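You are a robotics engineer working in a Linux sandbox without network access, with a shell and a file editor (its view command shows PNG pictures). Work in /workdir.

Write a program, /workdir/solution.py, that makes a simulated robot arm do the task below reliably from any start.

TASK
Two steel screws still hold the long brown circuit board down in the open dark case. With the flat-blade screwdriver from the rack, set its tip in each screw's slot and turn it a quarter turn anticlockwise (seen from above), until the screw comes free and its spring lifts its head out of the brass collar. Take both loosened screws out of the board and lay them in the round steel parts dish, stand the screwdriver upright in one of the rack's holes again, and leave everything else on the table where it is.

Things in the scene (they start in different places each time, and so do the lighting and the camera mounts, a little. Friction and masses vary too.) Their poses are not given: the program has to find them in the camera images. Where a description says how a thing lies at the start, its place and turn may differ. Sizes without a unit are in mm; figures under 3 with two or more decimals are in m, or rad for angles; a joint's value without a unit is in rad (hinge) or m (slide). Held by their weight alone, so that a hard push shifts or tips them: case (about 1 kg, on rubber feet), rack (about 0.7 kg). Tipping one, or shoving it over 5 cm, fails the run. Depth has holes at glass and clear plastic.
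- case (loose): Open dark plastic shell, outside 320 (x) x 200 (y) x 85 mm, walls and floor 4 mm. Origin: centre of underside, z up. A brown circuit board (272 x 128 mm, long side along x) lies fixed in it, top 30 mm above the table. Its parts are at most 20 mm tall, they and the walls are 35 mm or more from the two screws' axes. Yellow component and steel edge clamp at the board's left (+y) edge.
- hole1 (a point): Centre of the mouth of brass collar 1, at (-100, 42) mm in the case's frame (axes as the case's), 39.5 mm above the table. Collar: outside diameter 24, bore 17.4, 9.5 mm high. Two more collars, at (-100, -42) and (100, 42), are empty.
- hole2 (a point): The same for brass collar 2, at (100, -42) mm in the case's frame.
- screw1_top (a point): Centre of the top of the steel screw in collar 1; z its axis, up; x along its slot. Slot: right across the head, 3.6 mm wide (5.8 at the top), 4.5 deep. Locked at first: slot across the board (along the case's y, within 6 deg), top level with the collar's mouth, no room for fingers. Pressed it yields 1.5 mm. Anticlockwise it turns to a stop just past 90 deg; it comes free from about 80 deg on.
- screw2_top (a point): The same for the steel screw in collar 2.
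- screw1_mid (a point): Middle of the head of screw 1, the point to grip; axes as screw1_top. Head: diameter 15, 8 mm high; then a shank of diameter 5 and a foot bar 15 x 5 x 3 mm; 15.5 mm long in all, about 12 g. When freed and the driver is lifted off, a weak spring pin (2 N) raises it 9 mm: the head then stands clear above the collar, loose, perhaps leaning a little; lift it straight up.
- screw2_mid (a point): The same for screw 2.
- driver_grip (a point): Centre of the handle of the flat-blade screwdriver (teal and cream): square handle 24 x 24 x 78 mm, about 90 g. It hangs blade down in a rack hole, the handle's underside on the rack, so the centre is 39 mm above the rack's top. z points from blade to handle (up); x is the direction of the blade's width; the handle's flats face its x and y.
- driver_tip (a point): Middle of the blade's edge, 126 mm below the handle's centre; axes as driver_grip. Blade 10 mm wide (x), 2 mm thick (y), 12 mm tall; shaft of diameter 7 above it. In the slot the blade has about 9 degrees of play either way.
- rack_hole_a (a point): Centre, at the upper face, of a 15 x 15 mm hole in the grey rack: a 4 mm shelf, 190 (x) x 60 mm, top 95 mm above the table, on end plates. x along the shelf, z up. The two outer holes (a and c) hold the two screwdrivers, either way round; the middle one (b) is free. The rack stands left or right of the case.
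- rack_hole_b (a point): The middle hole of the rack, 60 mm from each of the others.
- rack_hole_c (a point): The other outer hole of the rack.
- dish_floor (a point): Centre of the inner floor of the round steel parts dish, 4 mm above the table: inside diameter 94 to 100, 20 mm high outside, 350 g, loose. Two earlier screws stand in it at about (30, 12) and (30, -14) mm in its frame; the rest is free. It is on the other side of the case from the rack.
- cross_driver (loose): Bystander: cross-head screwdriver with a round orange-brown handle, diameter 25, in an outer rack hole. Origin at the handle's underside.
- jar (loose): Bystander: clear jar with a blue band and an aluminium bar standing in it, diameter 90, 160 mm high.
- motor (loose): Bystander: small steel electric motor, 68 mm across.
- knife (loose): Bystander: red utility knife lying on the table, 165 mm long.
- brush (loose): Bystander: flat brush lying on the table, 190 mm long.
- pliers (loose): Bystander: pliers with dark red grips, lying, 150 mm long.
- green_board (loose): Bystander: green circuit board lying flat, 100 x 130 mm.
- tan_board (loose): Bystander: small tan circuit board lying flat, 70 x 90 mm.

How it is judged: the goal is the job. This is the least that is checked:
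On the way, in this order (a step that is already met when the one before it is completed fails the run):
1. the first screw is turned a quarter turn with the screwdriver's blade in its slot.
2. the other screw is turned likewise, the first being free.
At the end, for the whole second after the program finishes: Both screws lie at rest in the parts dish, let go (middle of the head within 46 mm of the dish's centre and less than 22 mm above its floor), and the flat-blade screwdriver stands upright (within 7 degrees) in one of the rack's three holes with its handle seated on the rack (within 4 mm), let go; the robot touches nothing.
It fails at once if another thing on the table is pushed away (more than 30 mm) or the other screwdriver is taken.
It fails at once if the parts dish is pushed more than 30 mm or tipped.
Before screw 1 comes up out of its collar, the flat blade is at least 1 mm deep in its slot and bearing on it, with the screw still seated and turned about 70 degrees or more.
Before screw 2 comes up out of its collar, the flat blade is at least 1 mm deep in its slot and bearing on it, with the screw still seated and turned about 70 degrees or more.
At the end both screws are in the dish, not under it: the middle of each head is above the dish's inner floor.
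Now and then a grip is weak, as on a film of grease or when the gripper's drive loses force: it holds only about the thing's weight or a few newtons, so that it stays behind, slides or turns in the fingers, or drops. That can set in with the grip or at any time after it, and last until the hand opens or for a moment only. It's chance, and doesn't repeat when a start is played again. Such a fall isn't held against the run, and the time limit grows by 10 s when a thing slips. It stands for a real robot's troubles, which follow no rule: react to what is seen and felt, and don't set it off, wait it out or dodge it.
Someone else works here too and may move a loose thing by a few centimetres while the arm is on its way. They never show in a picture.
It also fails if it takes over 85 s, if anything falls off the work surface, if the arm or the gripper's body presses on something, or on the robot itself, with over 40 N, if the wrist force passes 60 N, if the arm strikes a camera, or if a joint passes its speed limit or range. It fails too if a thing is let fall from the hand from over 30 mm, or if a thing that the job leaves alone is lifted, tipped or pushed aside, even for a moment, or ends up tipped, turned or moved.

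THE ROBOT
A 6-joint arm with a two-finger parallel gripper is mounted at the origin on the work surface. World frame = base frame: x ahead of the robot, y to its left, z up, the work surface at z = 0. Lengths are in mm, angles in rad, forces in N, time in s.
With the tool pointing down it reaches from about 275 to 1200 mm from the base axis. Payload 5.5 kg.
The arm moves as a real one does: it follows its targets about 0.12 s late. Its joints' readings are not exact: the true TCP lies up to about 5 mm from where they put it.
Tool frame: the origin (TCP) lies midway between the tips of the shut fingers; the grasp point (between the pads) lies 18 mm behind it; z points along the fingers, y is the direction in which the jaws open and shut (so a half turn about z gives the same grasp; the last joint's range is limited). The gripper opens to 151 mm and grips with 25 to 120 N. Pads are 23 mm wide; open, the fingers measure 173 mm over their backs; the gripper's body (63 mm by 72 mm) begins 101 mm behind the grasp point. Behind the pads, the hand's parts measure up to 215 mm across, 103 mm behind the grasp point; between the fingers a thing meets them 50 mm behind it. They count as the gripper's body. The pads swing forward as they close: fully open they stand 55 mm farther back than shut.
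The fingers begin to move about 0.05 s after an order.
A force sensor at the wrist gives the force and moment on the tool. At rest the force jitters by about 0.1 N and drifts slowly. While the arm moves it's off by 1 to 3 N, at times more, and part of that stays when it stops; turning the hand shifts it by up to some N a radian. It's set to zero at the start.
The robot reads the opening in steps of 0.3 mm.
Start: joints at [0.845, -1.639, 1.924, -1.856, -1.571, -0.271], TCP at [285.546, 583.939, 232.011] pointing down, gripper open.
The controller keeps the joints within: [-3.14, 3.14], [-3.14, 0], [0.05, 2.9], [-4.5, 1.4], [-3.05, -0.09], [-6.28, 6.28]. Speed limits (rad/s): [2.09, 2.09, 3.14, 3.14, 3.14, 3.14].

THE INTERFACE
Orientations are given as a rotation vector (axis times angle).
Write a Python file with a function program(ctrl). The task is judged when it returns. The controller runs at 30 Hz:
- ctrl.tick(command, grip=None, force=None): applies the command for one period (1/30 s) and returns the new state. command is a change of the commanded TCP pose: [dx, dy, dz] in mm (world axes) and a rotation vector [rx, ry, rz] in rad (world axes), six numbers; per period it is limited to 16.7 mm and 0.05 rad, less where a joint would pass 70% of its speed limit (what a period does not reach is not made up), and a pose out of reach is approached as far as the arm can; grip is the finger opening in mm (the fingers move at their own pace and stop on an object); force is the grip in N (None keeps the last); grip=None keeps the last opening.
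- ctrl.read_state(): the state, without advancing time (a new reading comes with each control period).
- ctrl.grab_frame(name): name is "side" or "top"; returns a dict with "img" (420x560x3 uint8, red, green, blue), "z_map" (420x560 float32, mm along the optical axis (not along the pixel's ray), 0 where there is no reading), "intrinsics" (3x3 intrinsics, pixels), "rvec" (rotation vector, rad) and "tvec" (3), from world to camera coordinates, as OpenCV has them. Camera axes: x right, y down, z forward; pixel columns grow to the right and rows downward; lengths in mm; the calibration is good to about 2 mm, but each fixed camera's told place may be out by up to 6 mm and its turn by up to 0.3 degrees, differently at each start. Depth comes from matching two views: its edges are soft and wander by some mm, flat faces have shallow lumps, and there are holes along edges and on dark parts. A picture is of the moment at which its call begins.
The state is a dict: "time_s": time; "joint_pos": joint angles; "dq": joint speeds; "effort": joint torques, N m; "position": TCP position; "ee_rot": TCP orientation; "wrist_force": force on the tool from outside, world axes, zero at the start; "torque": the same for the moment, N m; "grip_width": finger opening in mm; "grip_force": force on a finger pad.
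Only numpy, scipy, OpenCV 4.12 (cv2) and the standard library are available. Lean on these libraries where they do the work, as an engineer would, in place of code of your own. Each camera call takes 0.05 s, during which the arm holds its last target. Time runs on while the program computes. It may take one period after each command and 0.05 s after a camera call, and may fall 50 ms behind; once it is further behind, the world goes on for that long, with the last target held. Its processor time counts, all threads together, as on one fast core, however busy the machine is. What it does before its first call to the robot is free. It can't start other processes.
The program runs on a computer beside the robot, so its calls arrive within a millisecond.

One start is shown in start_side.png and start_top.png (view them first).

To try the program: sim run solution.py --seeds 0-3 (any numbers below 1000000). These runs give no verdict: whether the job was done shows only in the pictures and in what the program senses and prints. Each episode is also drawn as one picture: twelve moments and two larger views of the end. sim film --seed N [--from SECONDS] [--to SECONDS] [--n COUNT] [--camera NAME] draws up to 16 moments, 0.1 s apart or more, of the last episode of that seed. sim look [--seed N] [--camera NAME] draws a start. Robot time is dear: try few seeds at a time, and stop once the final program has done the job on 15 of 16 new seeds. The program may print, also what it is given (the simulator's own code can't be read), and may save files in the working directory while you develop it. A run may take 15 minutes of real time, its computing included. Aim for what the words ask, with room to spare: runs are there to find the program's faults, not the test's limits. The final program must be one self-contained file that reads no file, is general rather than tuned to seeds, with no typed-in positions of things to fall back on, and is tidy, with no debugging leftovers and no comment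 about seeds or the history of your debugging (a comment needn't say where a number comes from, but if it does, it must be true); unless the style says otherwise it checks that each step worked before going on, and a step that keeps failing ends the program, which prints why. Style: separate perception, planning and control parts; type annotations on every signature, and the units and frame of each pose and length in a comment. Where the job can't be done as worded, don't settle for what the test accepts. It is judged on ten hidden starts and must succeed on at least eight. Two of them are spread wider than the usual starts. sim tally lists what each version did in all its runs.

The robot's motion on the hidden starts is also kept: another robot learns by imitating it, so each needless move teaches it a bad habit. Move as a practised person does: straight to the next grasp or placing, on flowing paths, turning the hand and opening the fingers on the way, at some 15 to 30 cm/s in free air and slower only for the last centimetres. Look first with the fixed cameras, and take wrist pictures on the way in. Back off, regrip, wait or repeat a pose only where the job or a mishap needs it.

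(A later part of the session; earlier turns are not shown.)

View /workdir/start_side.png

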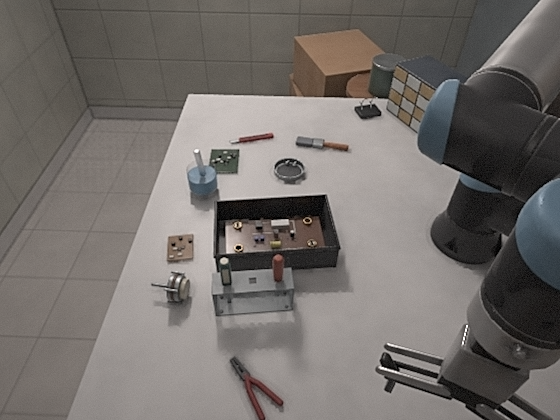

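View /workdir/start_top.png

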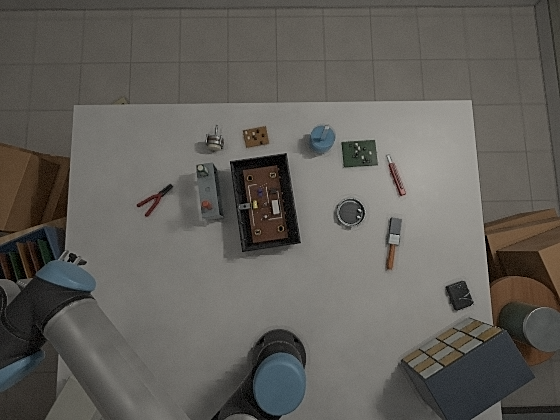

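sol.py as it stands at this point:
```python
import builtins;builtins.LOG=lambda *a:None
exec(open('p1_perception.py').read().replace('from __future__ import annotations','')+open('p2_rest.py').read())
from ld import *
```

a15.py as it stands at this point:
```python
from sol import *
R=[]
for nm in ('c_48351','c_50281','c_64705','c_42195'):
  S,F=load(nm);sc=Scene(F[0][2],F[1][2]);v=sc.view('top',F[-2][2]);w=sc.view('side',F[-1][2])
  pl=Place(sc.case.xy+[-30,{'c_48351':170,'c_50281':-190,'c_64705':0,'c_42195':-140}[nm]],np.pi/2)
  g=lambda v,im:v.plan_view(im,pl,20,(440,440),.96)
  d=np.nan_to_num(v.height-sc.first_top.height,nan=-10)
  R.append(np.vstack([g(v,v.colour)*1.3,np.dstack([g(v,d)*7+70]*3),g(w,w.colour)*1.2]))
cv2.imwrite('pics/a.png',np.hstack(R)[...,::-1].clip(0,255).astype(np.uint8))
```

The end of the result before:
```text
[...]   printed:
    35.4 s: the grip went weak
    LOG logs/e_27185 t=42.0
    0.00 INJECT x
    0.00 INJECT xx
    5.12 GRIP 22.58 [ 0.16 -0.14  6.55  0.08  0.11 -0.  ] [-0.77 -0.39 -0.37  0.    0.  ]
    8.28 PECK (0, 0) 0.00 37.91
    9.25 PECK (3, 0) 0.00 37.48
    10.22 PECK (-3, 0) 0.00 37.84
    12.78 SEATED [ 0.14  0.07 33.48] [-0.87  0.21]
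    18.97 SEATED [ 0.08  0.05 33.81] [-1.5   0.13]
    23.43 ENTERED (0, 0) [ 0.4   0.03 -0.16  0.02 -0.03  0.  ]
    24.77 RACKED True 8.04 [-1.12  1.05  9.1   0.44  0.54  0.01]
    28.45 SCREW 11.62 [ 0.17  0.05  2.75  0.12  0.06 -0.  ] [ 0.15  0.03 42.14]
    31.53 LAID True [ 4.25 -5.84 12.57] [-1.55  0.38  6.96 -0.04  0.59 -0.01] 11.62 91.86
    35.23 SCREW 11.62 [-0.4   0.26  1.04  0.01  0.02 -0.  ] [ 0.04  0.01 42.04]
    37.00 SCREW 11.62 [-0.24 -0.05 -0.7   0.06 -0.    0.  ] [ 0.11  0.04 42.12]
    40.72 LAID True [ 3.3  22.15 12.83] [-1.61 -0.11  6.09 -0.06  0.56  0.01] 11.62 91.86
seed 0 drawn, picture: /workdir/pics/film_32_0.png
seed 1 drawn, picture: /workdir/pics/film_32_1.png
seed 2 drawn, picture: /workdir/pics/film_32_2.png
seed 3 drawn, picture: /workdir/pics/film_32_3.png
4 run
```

```bash
cd /workdir; sed -n '/^# The job/,$p' p2_rest.py
```

```bash
cd /workdir; cat > fin.py <<'E'
from sol import *
import sys
T=[]
for nm in sys.argv[1:]:
  S,F=load(nm);sc=Scene(F[0][2],F[1][2]);w=sc.view('side',F[-1][2]);w0=sc.first_side
  sc.update_dish(w);sc.update_rack(w);sc.update_case(w)
  def crop(v,p,n,m):
    u=v.camera.project(p);d=norm(p-v.camera.centre)/1100;return cv2.resize(cv2.getRectSubPix(v.colour.astype(np.uint8),(int(n/d),int(m/d)),(float(u[0]),float(u[1]))),(230,230*m//n),interpolation=cv2.INTER_CUBIC)
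  a=np.vstack([crop(w0,np.r_[sc.dish.xy,10],46,36),crop(w,np.r_[sc.dish.xy,10],46,36),crop(w,np.r_[sc.rack.xy,110],90,70),crop(w,np.r_[sc.case.xy,40],110,60)])
  cv2.putText(a,nm,(2,14),0,.5,(255,0,0));T.append(a)
while len(T)%8: T.append(T[0]*0)
cv2.imwrite('pics/a.png',(np.vstack([np.hstack(T[i:i+8]) for i in range(0,len(T),8)])[...,::-1]*1.25).clip(0,255).astype(np.uint8))
E
python3 fin.py e_48351 e_50281 e_41388 e_27185 d_64705 d_42195 d_41388 d_50281
```

View /workdir/pics/a.png

```text
# The job
# ======================================================================================

DRIVER_FORCE = 70.0        # N, grip
SCREW_FORCE = 25.0         # N, grip
PRESS_FORCE = 6.0          # N, blade on the screw
BUMP_FORCE = 35.0          # N; more than this at the wrist is a collision
IN_SLOT_Z = 36.0           # mm; a pressed tip below this is in the slot, above it on the head
SLID_Z = 31.0              # mm; the tip cannot be this low, so the handle has slid
TURN = np.radians(104.0)   # a quarter turn, the blade's play and a margin
TRIES = 5

# Places to try (mm) when the tip misses: across and along the slot, and round the rack's hole.
SLOT_SEARCH = ((0, 0), (3, 0), (-3, 0), (0, 4), (0, -4), (3, 4), (-3, -4), (3, -4), (-3, 4))
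HOLE_SEARCH = ((0, 0), (5, 0), (0, 5), (-5, 0), (0, -5), (5, -5), (5, 5), (-5, 5), (-5, -5),
               (-10, 0), (0, -10), (10, 0), (0, 10))


class Job:
    """The steps of the job. Each checks its result and raises Mishap if it did not work."""

    def __init__(self, ctrl: Any) -> None:
        top, side = ctrl.grab_frame("top"), ctrl.grab_frame("side")
        self.scene = Scene(top, side)
        self.arm = Arm(ctrl, self.monitor)
        self.scene.update_offset(self.scene.view("side", side), self.arm.position)
        self.hold: Hold | None = None      # the screwdriver in the fingers
        self.hold_known = False            # it has not slipped since `hold` was found
        self.doubts_handle = True
        self.needs_firm_grip = False
        self.tip_offset = np.zeros(2)      # seen minus robot xy (mm) of the blade's tip
        self.blade_turn = 0.0              # rad; the blade's width from the tool's x axis
        self.driver_in_rack = True
        self.holds_screw = False
        self.dish_plan = None
        self.laid = []
        self.lost_at: Array | None = None  # where the fingers lost a thing (mm, seen frame)

    def run(self) -> None:
        self.persist("free the screws and put the screwdriver back", self.free_screws)
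        for index in (0, 1):
            self.persist(f"lay screw {index + 1} in the dish", lambda: self.move_screw(index))
        self.arm.move(raised(self.arm.goal, 60), 120)
        self.arm.run()

    def persist(self, what: str, step: Callable[[], None]) -> None:
        for _ in range(TRIES):
            try:
                return step()
            except Mishap as mishap:
                print(f"{self.arm.state['time_s']:.1f} s: {mishap}")
                self.needs_firm_grip = self.hold_known = False
                self.arm.brake()
        raise Failure(f"could not {what} in {TRIES} tries")

    def monitor(self) -> None:
        """Watch for a collision and for a load that slips."""
        arm = self.arm
        if norm(arm.wrenches[-1][:3]) > BUMP_FORCE > norm(arm.wrenches[-2][:3]):
            arm.halt()
            arm.origin[2] += 4.0
            raise Mishap("the hand bumped into something")
        if (self.hold is not None and arm.width < 12) or (self.holds_screw and arm.width < 1):
            name = "screw" if self.holds_screw else "screwdriver"
            self.hold, self.holds_screw, self.lost_at = None, False, arm.position + self.scene.offset
            raise Mishap(f"the {name} slipped out of the fingers")
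        if self.needs_firm_grip and arm.grip_is_weak:
            if self.tip_in_hole():
                arm.halt()
            raise Mishap("the grip went weak")

    # ---- moving and looking ----

    def look(self, name: str) -> View:
        """Take a picture on the move; a side view also measures the offset between the frames."""
        view = self.scene.view(name, self.arm.picture(name))
        if name == "side" and abs(self.arm.pose[4]) < 0.01:
            self.scene.update_offset(view, self.arm.position)
            if self.hold is not None:
                self.sight_handle(view)
        return view

    def travel(self, target: Callable[[], Array], watch: Callable[[View], None],
               cameras: tuple[str, ...], low: float = CRUISE_Z) -> None:
        """Go to the pose `target()`, and follow it as `watch` learns more from pictures on the way.

        `low` (mm) is the height kept by the lowest point of hand and load. It returns as the arm
        begins to slow down, so that the next stroke flows on.
        """
        arm = self.arm
        if self.hold is None:
            hang, berth = 10.0 * self.holds_screw, 80.0
        else:
            hang, berth = norm(self.hold.tip) + (0.0 if self.hold_known else 40.0), 45.0 if self.hold_known else 120.0
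        obstacles = self.scene.obstacles(self.driver_in_rack)
        tall = obstacles[obstacles[:, 2] > low - 20] if low >= CRUISE_Z else obstacles[:0]
        aim = target()
        for pose in plan_route(arm.goal, aim, low + hang, HIGH_CRUISE_Z + hang, tall, berth):
            arm.move(pose, TRAVEL_SPEED if norm(pose[:2] - arm.goal[:2]) > 1 else 220.0)
        looks = [left for left in (1.6, 0.95) if left < arm.time_left] + [0.4]
        for count, left in enumerate(looks, 1):
            arm.run(left)
            watch(self.look(cameras[(len(looks) - count) % len(cameras)]))
            if count == len(looks) or norm(target()[:2] - arm.goal[:2]) > 5:
                arm.shift(target() - arm.goal)
        arm.run(RAMP)

    def lower_until_touch(self, z: float, speed: float, force: float) -> bool:
        """Lower the TCP to `z` (mm, robot frame) at `speed` mm/s; True if `force` N stops it."""
        arm = self.arm
        arm.move(at_height(arm.goal, z), speed)
        return arm.run(until=lambda: arm.wrench[2] > force)

    def survey(self) -> tuple[View, View]:
        """Swing the arm out of the way of where a thing was lost; the top and the side view."""
        bearing = float(np.arctan2(self.lost_at[1], self.lost_at[0]))
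        aside = make_pose(340 * heading(bearing - np.copysign(0.6, bearing)) - HIGH_CRUISE_Z * DOWN,
                          self.arm.goal[3])
        self.travel(lambda: aside, lambda view: None, ("side",), HIGH_CRUISE_Z)
        self.arm.run()
        top, side = self.look("top"), self.look("side")
        self.scene.update_case(side)
        self.scene.update_rack(top)
        self.scene.update_dish(top)
        return top, side

    # ---- the screwdriver ----

    def free_screws(self) -> None:
        """Carry on from wherever the last try ended, until both screws are free and the rack is full."""
        scene = self.scene
        if self.hold is None and not self.driver_in_rack:
            self.recover_driver()
        while not all(scene.standing) or self.hold is not None:
            if self.hold is None:
                self.fetch_driver()
            elif self.hold_known and not all(scene.standing):
                self.loosen(scene.standing.index(False))
            else:
                self.return_driver()
        self.leave_driver()
        self.lost_at = None

    def tip_pose(self, xy: Array, z: float, yaw: float) -> Array:
        """The pose that puts the blade's tip at `xy`, `z` (mm, seen frame)."""
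        return pose_for_tip(np.r_[xy - self.tip_offset, z - self.scene.offset[2]], yaw, self.hold)

    def tip(self) -> Array:
        """The blade's tip now (mm, seen frame)."""
        pose = self.arm.pose
        return pose[:3] + orientation(pose).apply(self.hold.tip) + np.r_[self.tip_offset, self.scene.offset[2]]

    def tip_in_hole(self) -> bool:
        return norm(self.tip()[:2] - self.scene.hole) < 6 and self.tip()[2] < SHELF_Z - 10

    def fetch_driver(self) -> None:
        arm, scene = self.arm, self.scene
        yaw = nearest_yaw(scene.rack.yaw, arm.goal[3])
        around_handle = arm.goal[2] < HANDLE_TOP_Z and norm(arm.goal[:2] - scene.hole) < 40
        turn = (arm.goal[3] if around_handle else yaw) - scene.rack.yaw

        def over(z: float) -> Array:
            return make_pose(np.r_[scene.hole, z] - scene.offset, scene.rack.yaw + turn)

        arm.open(DRIVER_OPENING)
        if not around_handle:
            self.travel(lambda: over(HIGH_CRUISE_Z), scene.update_rack, ("side", "top"), HIGH_CRUISE_Z)
        arm.move(over(HANDLE_Z), 130)
        arm.run(0.0 if around_handle else RAMP + 0.1)
        scene.update_rack(self.look("side"))
        arm.shift(over(HANDLE_Z) - arm.goal)
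        arm.move(over(DRIVER_GRASP_Z), 70)
        arm.run(0.2)
        arm.open(36)
        arm.run(0.05)
        self.look("side")
        arm.tare()
        arm.close(DRIVER_FORCE)
        LOG('GRIP', arm.width, arm.wrench, arm.goal - over(DRIVER_GRASP_Z))
        self.driver_in_rack = False
        if not 18 < arm.width < 26:
            self.lost_at = arm.position + scene.offset
            raise Mishap("the fingers did not close on the handle's flats")
        self.hold = Hold(np.array([0.0, 0.0, arm.position[2] + scene.offset[2] - TIP_Z_IN_RACK]))
        self.tip_offset = scene.offset[:2].copy()
        self.hold_known = self.needs_firm_grip = True

    def sight_handle(self, side: View) -> None:
        """Correct the tip's place from the handle's, if the camera faces it, and notice a slip."""
        expected, yaw = self.tip() - HANDLE_TO_TIP * DOWN, self.arm.pose[3]
        sight = (side.camera.centre - expected)[:2]
        if not self.hold_known or abs(heading(yaw)[:2] @ sight) < 0.8 * norm(sight):
            return
        handle = find_upright_handle(side, expected, yaw, 45.0)
        if handle is not None:
            tip_offset = self.tip_offset + (handle - expected)[:2]
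            LOG('handle', tip_offset - self.scene.offset[:2])
            if norm(tip_offset - self.scene.offset[:2]) > 6:
                raise Mishap("the screwdriver has slid in the fingers")
            self.tip_offset = tip_offset
        elif self.doubts_handle:
            self.doubts_handle = False             # if it recurs after a fresh grip, it is the light
            raise Mishap("the screwdriver does not show upright in the fingers")

    def loosen(self, index: int) -> None:
        """Set the blade in a screw's slot, turn the screw free and lift the blade off."""
        arm, scene = self.arm, self.scene
        turn = nearest_yaw(scene.case.yaw + np.pi / 2, arm.goal[3] - 1.0) - scene.case.yaw

        def over(z: float, miss: Array = np.zeros(2), crosswise: float = 0.0) -> Array:
            return self.tip_pose(scene.case.point(COLLARS[index] + miss), z, scene.case.yaw + turn + crosswise)

        inside = scene.case.outside(self.tip()[:2], BOARD_SIZE) < 0
        self.travel(lambda: over(72), scene.update_case, ("side",), 72.0 if inside else CRUISE_Z)
        self.check_freed()
        arm.move(over(COLLAR_Z + 4), 70)
        arm.run(arm.time_left - 0.1)
        scene.update_case(self.look("side"))
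        arm.shift(over(COLLAR_Z + 4) - arm.goal)
        self.needs_firm_grip = False
        arm.run(0.15)

        turns = (self.blade_turn, np.pi / 2 - self.blade_turn)
        places = [(miss, t) for part in (SLOT_SEARCH[:3], SLOT_SEARCH[3:]) for t in turns for miss in part]
        for count, (miss, blade_turn) in enumerate(places):
            if count or blade_turn:
                arm.move(at_height(arm.goal, over(COLLAR_Z + 2)[2]), 40)
                arm.run(0.2)
                arm.move(over(COLLAR_Z + 2, np.array(miss), -blade_turn), 40)
                arm.run(0.15)
            if self.press_blade():
                self.blade_turn = blade_turn
                break
            LOG('PECK', miss, blade_turn, self.tip()[2])
        else:
            raise Mishap(f"the blade did not find the slot of screw {index + 1}")
        LOG('SEATED', self.tip() - np.r_[scene.screw(index), 0], self.tip_offset - scene.offset[:2])
        self.turn_screw()
        scene.standing[index], scene.warmth[index] = True, None
        arm.move(raised(arm.goal, 8) - [0, 0, 0, 0.05, 0], 35)
        self.needs_firm_grip = True

    def check_freed(self) -> None:
        """See that the screws turned so far have come up."""
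        for index in (0, 1):
            if self.scene.standing[index] and self.scene.looks_locked(index):
                self.scene.standing[index] = False
                raise Mishap(f"screw {index + 1} did not come up")

    def comply(self, sink: float) -> None:
        """One period of sinking at `sink` mm/s while giving way to the side force on the tip."""
        side = self.arm.side_force(self.hold.tip[2])
        self.arm.servo(np.r_[np.clip(1.5 * side, -6, 6), -sink, 0.0, 0.0])

    def press_blade(self) -> bool:
        """Lower the blade until it bears; True if it is then in the slot."""
        arm = self.arm
        arm.tare()
        while arm.wrench[2] < PRESS_FORCE - 1.5:
            if self.tip()[2] < SLID_Z - 1:
                self.regrip()
                raise Mishap("the handle slid in the fingers")
            self.comply(float(np.clip(2.2 * (PRESS_FORCE - arm.wrench[2]), 0, 12)))
        if self.tip()[2] < SLID_Z:
            raise Mishap("the blade came down beside the collar")
        return bool(self.tip()[2] < IN_SLOT_Z)

    def turn_screw(self) -> None:
        """Turn anticlockwise under a steady press, following the screw's own axis."""
        arm = self.arm
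        end_yaw, seated_z = arm.goal[3] + TURN, self.tip()[2]
        arm.move(arm.goal + [0, 0, 0, TURN, 0])
        while arm.time_left > 0.05:
            self.comply(float(np.clip(0.6 * (PRESS_FORCE - arm.wrench[2]), -4, 4)))
            LOG('turn', np.degrees(end_yaw - arm.pose[3]), self.tip()[2], arm.wrench[2], arm.side_force(110), arm.wrench[5] * 1000)
            if arm.grip_is_weak or self.tip()[2] < seated_z - 1.5:
                arm.halt()
                self.regrip()
                self.hold.tip[2] += self.tip()[2] - seated_z
                arm.move(np.r_[arm.goal[:3], end_yaw, 0.0])
            elif self.tip()[2] > IN_SLOT_Z + 1:
                raise Mishap("the blade rode out of the slot")
            elif arm.wrench[5] < -0.15:            # N m: the screw is at its stop
                LOG('STOP', np.degrees(end_yaw - arm.pose[3]))
                arm.halt()

    def regrip(self) -> None:
        """Take a fresh grip while the screwdriver stands on its tip."""
        arm = self.arm
        print(f"{arm.state['time_s']:.1f} s: the grip gave way, taking hold again")
        arm.open(31)
        arm.wait(0.1)
        arm.open(0)
        arm.wait(0.27)
        if arm.grip_is_weak:
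            raise Mishap("the grip on the screwdriver stays weak")

    def measure_hold(self, side: View, swing: float) -> Hold | None:
        """How the screwdriver lies in the fingers, if within `swing` rad of what is believed."""
        pose = self.arm.pose
        tool, tcp = orientation(pose), pose[:3] + self.scene.offset
        expected = tcp + tool.apply(self.hold.tip - self.hold.shaft)
        found = find_leaning_handle(side, expected, pose[3], self.hold.tilt - pose[4], swing)
        if found is None:
            return None
        hold = Hold(tool.inv().apply(found[0] - tcp), found[1] + pose[4])
        return Hold(hold.tip + hold.shaft, hold.tilt)

    def return_driver(self) -> None:
        """Hang the screwdriver in its hole and open the fingers round it."""
        arm, scene = self.arm, self.scene
        overshoot = 4.0                            # mm past the expected seat to feel for it
        if self.tip_in_hole():
            arm.run()
            arm.tare()
        else:
            if self.hold_known:
                self.bring_over_hole()
            else:
                self.straighten_over_hole()
                overshoot = 14.0
            self.needs_firm_grip = False
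            self.enter_hole()
            arm.move(at_height(arm.goal, self.tip_pose(scene.hole, TIP_Z_IN_RACK + 6 + overshoot, 0.0)[2]), 130)
            if arm.run(RAMP, lambda: arm.wrench[2] > 8):
                raise Mishap("the screwdriver caught on the way into the rack")
        seat = self.tip_pose(scene.hole, TIP_Z_IN_RACK, 0.0)[2]
        arm.move(at_height(arm.goal, min(seat + 2, arm.goal[2])), 25)
        touched = arm.run(RAMP, lambda: arm.wrench[2] > 4) or self.lower_until_touch(seat - overshoot, 10, 2.5)
        LOG('RACKED', touched, self.tip()[2], arm.wrench)
        self.hold, self.driver_in_rack = None, True
        arm.open(46)
        arm.wait(0.17)

    def bring_over_hole(self) -> None:
        """Carry the screwdriver to just above its hole, a flat of the handle towards the camera."""
        arm, scene = self.arm, self.scene
        turn = nearest_yaw(scene.rack.yaw + np.pi / 2, arm.goal[3] - 0.7) - scene.rack.yaw

        def over(z: float) -> Array:
            return self.tip_pose(scene.hole, z, scene.rack.yaw + turn)

        self.travel(lambda: over(SHELF_Z + 25), self.watch_rack_and_case, ("side", "top"))
        self.check_freed()
        arm.move(over(SHELF_Z + 4), 60)
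        arm.run(arm.time_left - 0.1)
        scene.update_rack(self.look("side"))
        arm.shift(over(SHELF_Z + 4) - arm.goal)

    def straighten_over_hole(self) -> None:
        """The same after a slip: measure how it lies in the fingers and lean the hand to suit."""
        arm, scene = self.arm, self.scene

        def yaws() -> list[float]:
            found = aslant_yaws(scene.hole, scene.cameras["side"].centre, arm.goal[3], self.hold,
                                scene.obstacles(False))
            if not found:
                raise Failure("there is no room at the rack to lean the hand as the screwdriver needs")
            return found

        def measure(swing: float) -> bool:
            arm.run()
            arm.wait(0.1)
            hold = self.measure_hold(self.look("side"), swing)
            LOG('HOLD', None if hold is None else (hold.tip, np.degrees(hold.tilt)))
            if hold is not None:
                self.hold, self.tip_offset = hold, scene.offset[:2].copy()
            return hold is not None

        for yaw in yaws():
            self.travel(lambda: self.tip_pose(scene.hole, SHELF_Z + 75, yaw), self.watch_rack_and_case,
                        ("side", "top"))
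            if measure(0.8):
                break
        else:
            raise Mishap("the screwdriver does not show in the fingers")
        yaw = min(yaws(), key=lambda choice: abs(choice - arm.goal[3]))
        arm.move(self.tip_pose(scene.hole, SHELF_Z + 40, yaw), 100)
        measure(0.1)
        arm.move(self.tip_pose(scene.hole, SHELF_Z + 12, yaw), 80)

    def watch_rack_and_case(self, view: View) -> None:
        self.scene.update_rack(view)
        if self.scene.is_side(view):
            self.scene.update_case(view)

    def enter_hole(self) -> None:
        """Lower the blade through the shelf, trying round about if it meets the shelf instead."""
        arm, scene = self.arm, self.scene
        arm.run(RAMP - 0.1)
        for count, miss in enumerate(HOLE_SEARCH):
            hole = scene.hole + turn2(arm.goal[3]) @ miss
            if count:
                arm.move(raised(arm.goal, 4 + max(SHELF_Z - 4 - self.tip()[2], 0)), 60)
                arm.run(0.2)
                arm.move(at_height(self.tip_pose(hole, 0.0, arm.goal[3]), arm.goal[2]), 60)
                arm.run(0.15)
            arm.tare()
            depth = 8 if self.hold_known and not count and not arm.grip_is_weak else 22
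            arm.move(at_height(arm.goal, self.tip_pose(hole, SHELF_Z - depth, 0.0)[2]), 25)
            if not arm.run(RAMP, lambda: arm.wrench[2] > 2.5):
                LOG('ENTERED', miss, arm.wrench)
                return
            LOG('MISSED', miss, self.tip()[2], arm.wrench)
            if self.hold_known and count == 4:
                break
        raise Mishap("the blade did not find the rack's hole")

    def leave_driver(self) -> None:
        """Draw the open hand off the handle and see that the screwdriver stays standing."""
        arm, scene = self.arm, self.scene
        arm.move(at_height(arm.goal, HIGH_CRUISE_Z), 220)
        arm.run(RAMP - 0.05)
        if not handle_stands_at(self.look("side"), scene.hole, arm.position[2]):
            self.driver_in_rack, self.lost_at = False, np.r_[scene.hole, HANDLE_Z]
            raise Mishap("the screwdriver does not stand in the rack")

    def recover_driver(self) -> None:
        """Find the screwdriver that the fingers lost: still in its hole, or lying somewhere."""
        arm, scene = self.arm, self.scene
        if norm(self.lost_at[:2] - scene.hole) < 15:
            arm.open(DRIVER_OPENING)
            arm.move(at_height(arm.goal, max(arm.goal[2], HIGH_CRUISE_Z)), 220)
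            arm.run()
            side = self.look("side")
            scene.update_rack(side)
            self.driver_in_rack = handle_stands_at(side, scene.hole, arm.position[2])
            if self.driver_in_rack:
                return
        top, _ = self.survey()
        self.driver_in_rack = handle_stands_at(top, scene.hole, arm.position[2])
        if not self.driver_in_rack:
            self.pick_up_driver(top)

    def pick_up_driver(self, top: View) -> None:
        """Grip the screwdriver where it lies."""
        arm, scene = self.arm, self.scene
        found = find_fallen_driver(top, scene.first_top, self.lost_at)
        if found is None:
            raise Mishap("the fallen screwdriver does not show")
        plan = plan_lying_grasp(*found, arm.goal[3], scene.obstacles(False))
        LOG('PLAN', plan)
        if plan is None:
            raise Failure("the fallen screwdriver lies where the hand cannot take it")
        grasp, hold = plan

        def over(rise: float) -> Array:
            return raised(grasp, rise) - np.r_[scene.offset, 0.0, 0.0]

        arm.open(LYING_OPENING)
        self.travel(lambda: over(CRUISE_Z - grasp[2]), lambda view: None, ("side",))
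        arm.move(over(22), 110)
        arm.run(0.1)
        arm.tare()
        if self.lower_until_touch(over(0)[2], 20, 4):
            arm.move(raised(arm.goal, 1), 20)
        arm.close(DRIVER_FORCE)
        LOG('LYING', arm.width, arm.wrench, arm.pose - over(0))
        self.lost_at = found[0]
        if not 18 < arm.width < 36:
            arm.open(LYING_OPENING)
            raise Mishap("the fingers missed the fallen screwdriver")
        self.hold, self.tip_offset = hold, scene.offset[:2].copy()
        arm.move(raised(arm.goal, 30), 80)

    # ---- the screws ----

    def move_screw(self, index: int) -> None:
        """Carry on from wherever the last try ended, until a screw lies in the dish."""
        scene = self.scene
        if self.lost_at is not None and not self.holds_screw:
            by_collar = norm(self.lost_at[:2] - scene.screw(index)) < 5 and self.lost_at[2] < SCREW_GRASP_Z + 30
            if not (by_collar and scene.standing[index]):
                scene.standing[index] = False
                spot = self.seek_screw(index)
                if norm(spot[:2] - scene.dish.xy) < DISH_RADIUS - 7:
                    self.lost_at = None
                    return
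                scene.standing[index] = norm(spot[:2] - scene.screw(index)) < 14
                if not scene.standing[index]:
                    self.pick_up_screw(spot)
        if not self.holds_screw:
            self.take_screw(index)
        self.lay_screw(index)

    def seek_screw(self, index: int) -> Array:
        """Where a lost screw has come to rest (mm, seen frame)."""
        scene = self.scene
        if norm(self.lost_at[:2] - scene.dish.xy) < DISH_RADIUS - 15 and self.lost_at[2] < 45:
            return self.lost_at
        self.arm.open(SCREW_OPENING)
        top, side = self.survey()
        self.clutter = top.points(cv2.medianBlur(np.nan_to_num(top.height), 3) > 6)
        spot = scene.find_fallen_screw(top, side, self.lost_at, self.laid + [scene.screw(1)] * (index == 0))
        if spot is None:
            raise Mishap(f"fallen screw {index + 1} does not show where the hand could take it")
        return spot

    def pick_up_screw(self, spot: Array) -> None:
        """Grip a screw that lies on the surface at `spot` (mm, seen frame)."""
        arm, scene = self.arm, self.scene
        clutter = self.clutter[(np.linalg.norm(self.clutter[:, :2] - spot[:2], axis=1) > 14)
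                               & (np.abs(self.clutter[:, 2] - spot[2] - 25) < 20)]
        yaw = choose_yaw(spot, arm.goal[3], SCREW_OPENING, np.vstack([clutter, scene.obstacles(True)]), 8)

        def over(rise: float) -> Array:
            return make_pose(spot - rise * DOWN - scene.offset, yaw)

        self.travel(lambda: over(50), lambda view: None, ("side",))
        arm.move(over(20), 80)
        arm.run(RAMP - 0.1)
        arm.tare()
        if self.lower_until_touch(over(2.5)[2], 20, 3):
            arm.move(raised(arm.goal, 1), 20)
        arm.close(SCREW_FORCE)
        LOG('LYING', arm.width, arm.wrench, arm.pose - over(0))
        self.lost_at = spot
        if not 2 < arm.width < 19:
            arm.open(SCREW_OPENING)
            raise Mishap("the fingers missed the fallen screw")
        self.holds_screw, self.screw_hang = True, arm.position[2] - over(0)[2]
        arm.move(raised(arm.goal, 9), 35)

    def take_screw(self, index: int) -> None:
        """Grip a freed screw by its head and begin to lift it straight out of its collar."""
        arm, scene = self.arm, self.scene
        turn = nearest_yaw(scene.case.yaw + np.pi / 2, arm.goal[3]) - scene.case.yaw

        def over(z: float) -> Array:
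            return make_pose(np.r_[scene.screw(index), z] - scene.offset, scene.case.yaw + turn)

        arm.open(SCREW_OPENING)
        if norm(arm.goal[:2] - scene.screw(index)) < 8:        # it stayed behind at the last try
            arm.halt()
            arm.wait(0.17)
        else:
            self.travel(lambda: over(72), scene.update_case, ("side",))
            arm.move(over(SCREW_TOP_Z + 3), 90)
            arm.run(RAMP - 0.05)
            scene.update_case(self.look("side"))
            arm.shift(over(SCREW_TOP_Z + 3) - arm.goal)
        arm.tare()
        if self.lower_until_touch(over(SCREW_GRASP_Z)[2], 30, 5):
            self.lost_at = np.r_[scene.screw(index), CRUISE_Z]
            raise Mishap(f"the fingers came down on screw {index + 1}")
        arm.close(SCREW_FORCE)
        if arm.width > 19:                         # the collar, not the head
            arm.open(SCREW_OPENING)
            arm.move(raised(arm.goal, 3), 30)
            arm.run()
            arm.close(SCREW_FORCE)
        LOG('SCREW', arm.width, arm.wrench, arm.position + scene.offset - np.r_[scene.screw(index), 0])
        if not 2 < arm.width < 19:
            scene.standing[index], self.lost_at = False, np.r_[scene.screw(index), CRUISE_Z]
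            raise Mishap(f"the fingers missed screw {index + 1}")
        self.holds_screw = True
        self.screw_hang = SCREW_GRASP_Z - (SCREW_TOP_Z - SCREW_LENGTH)
        arm.move(raised(arm.goal, 9), 35)
        if arm.run(RAMP - 0.1, lambda: arm.grip_is_weak):
            self.holds_screw, self.lost_at = False, None
            raise Mishap("the grip went weak")

    def lay_screw(self, index: int) -> None:
        """Carry the screw to the dish, set it down there and let go."""
        arm, scene = self.arm, self.scene
        if index == 0 or self.dish_plan is None:
            yaw = choose_yaw(np.r_[scene.dish.xy, DISH_FLOOR_Z], arm.goal[3], 24, scene.obstacles(True), 30)
            self.dish_plan = yaw, plan_dish_spots(scene.dish, yaw)
        yaw, spots = self.dish_plan
        yaw = nearest_yaw(yaw, arm.goal[3])

        def over(z: float) -> Array:
            return make_pose(np.r_[scene.dish.xy + spots[index], z + self.screw_hang] - scene.offset, yaw)

        self.travel(lambda: over(45), scene.update_dish, ("side", "top"))
        arm.move(over(DISH_FLOOR_Z + 3.5), 80)
        arm.run(RAMP - 0.1)
        arm.tare()
        touched = self.lower_until_touch(over(DISH_FLOOR_Z - 3)[2], 9, 1.5)
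        LOG('LAID', touched, arm.position + scene.offset - np.r_[scene.dish.xy, 0], arm.wrench, arm.width, np.degrees(yaw))
        self.holds_screw, self.lost_at, scene.standing[index] = False, None, False
        self.laid.append(scene.dish.xy + spots[index])
        arm.open(23)
        arm.wait(0.17)
        arm.move(raised(arm.goal, 40), 150)
        arm.run(RAMP)


def program(ctrl: Any) -> None:
    try:
        Job(ctrl).run()
    except Failure as failure:
        print(f"Stopped: {failure}")
```

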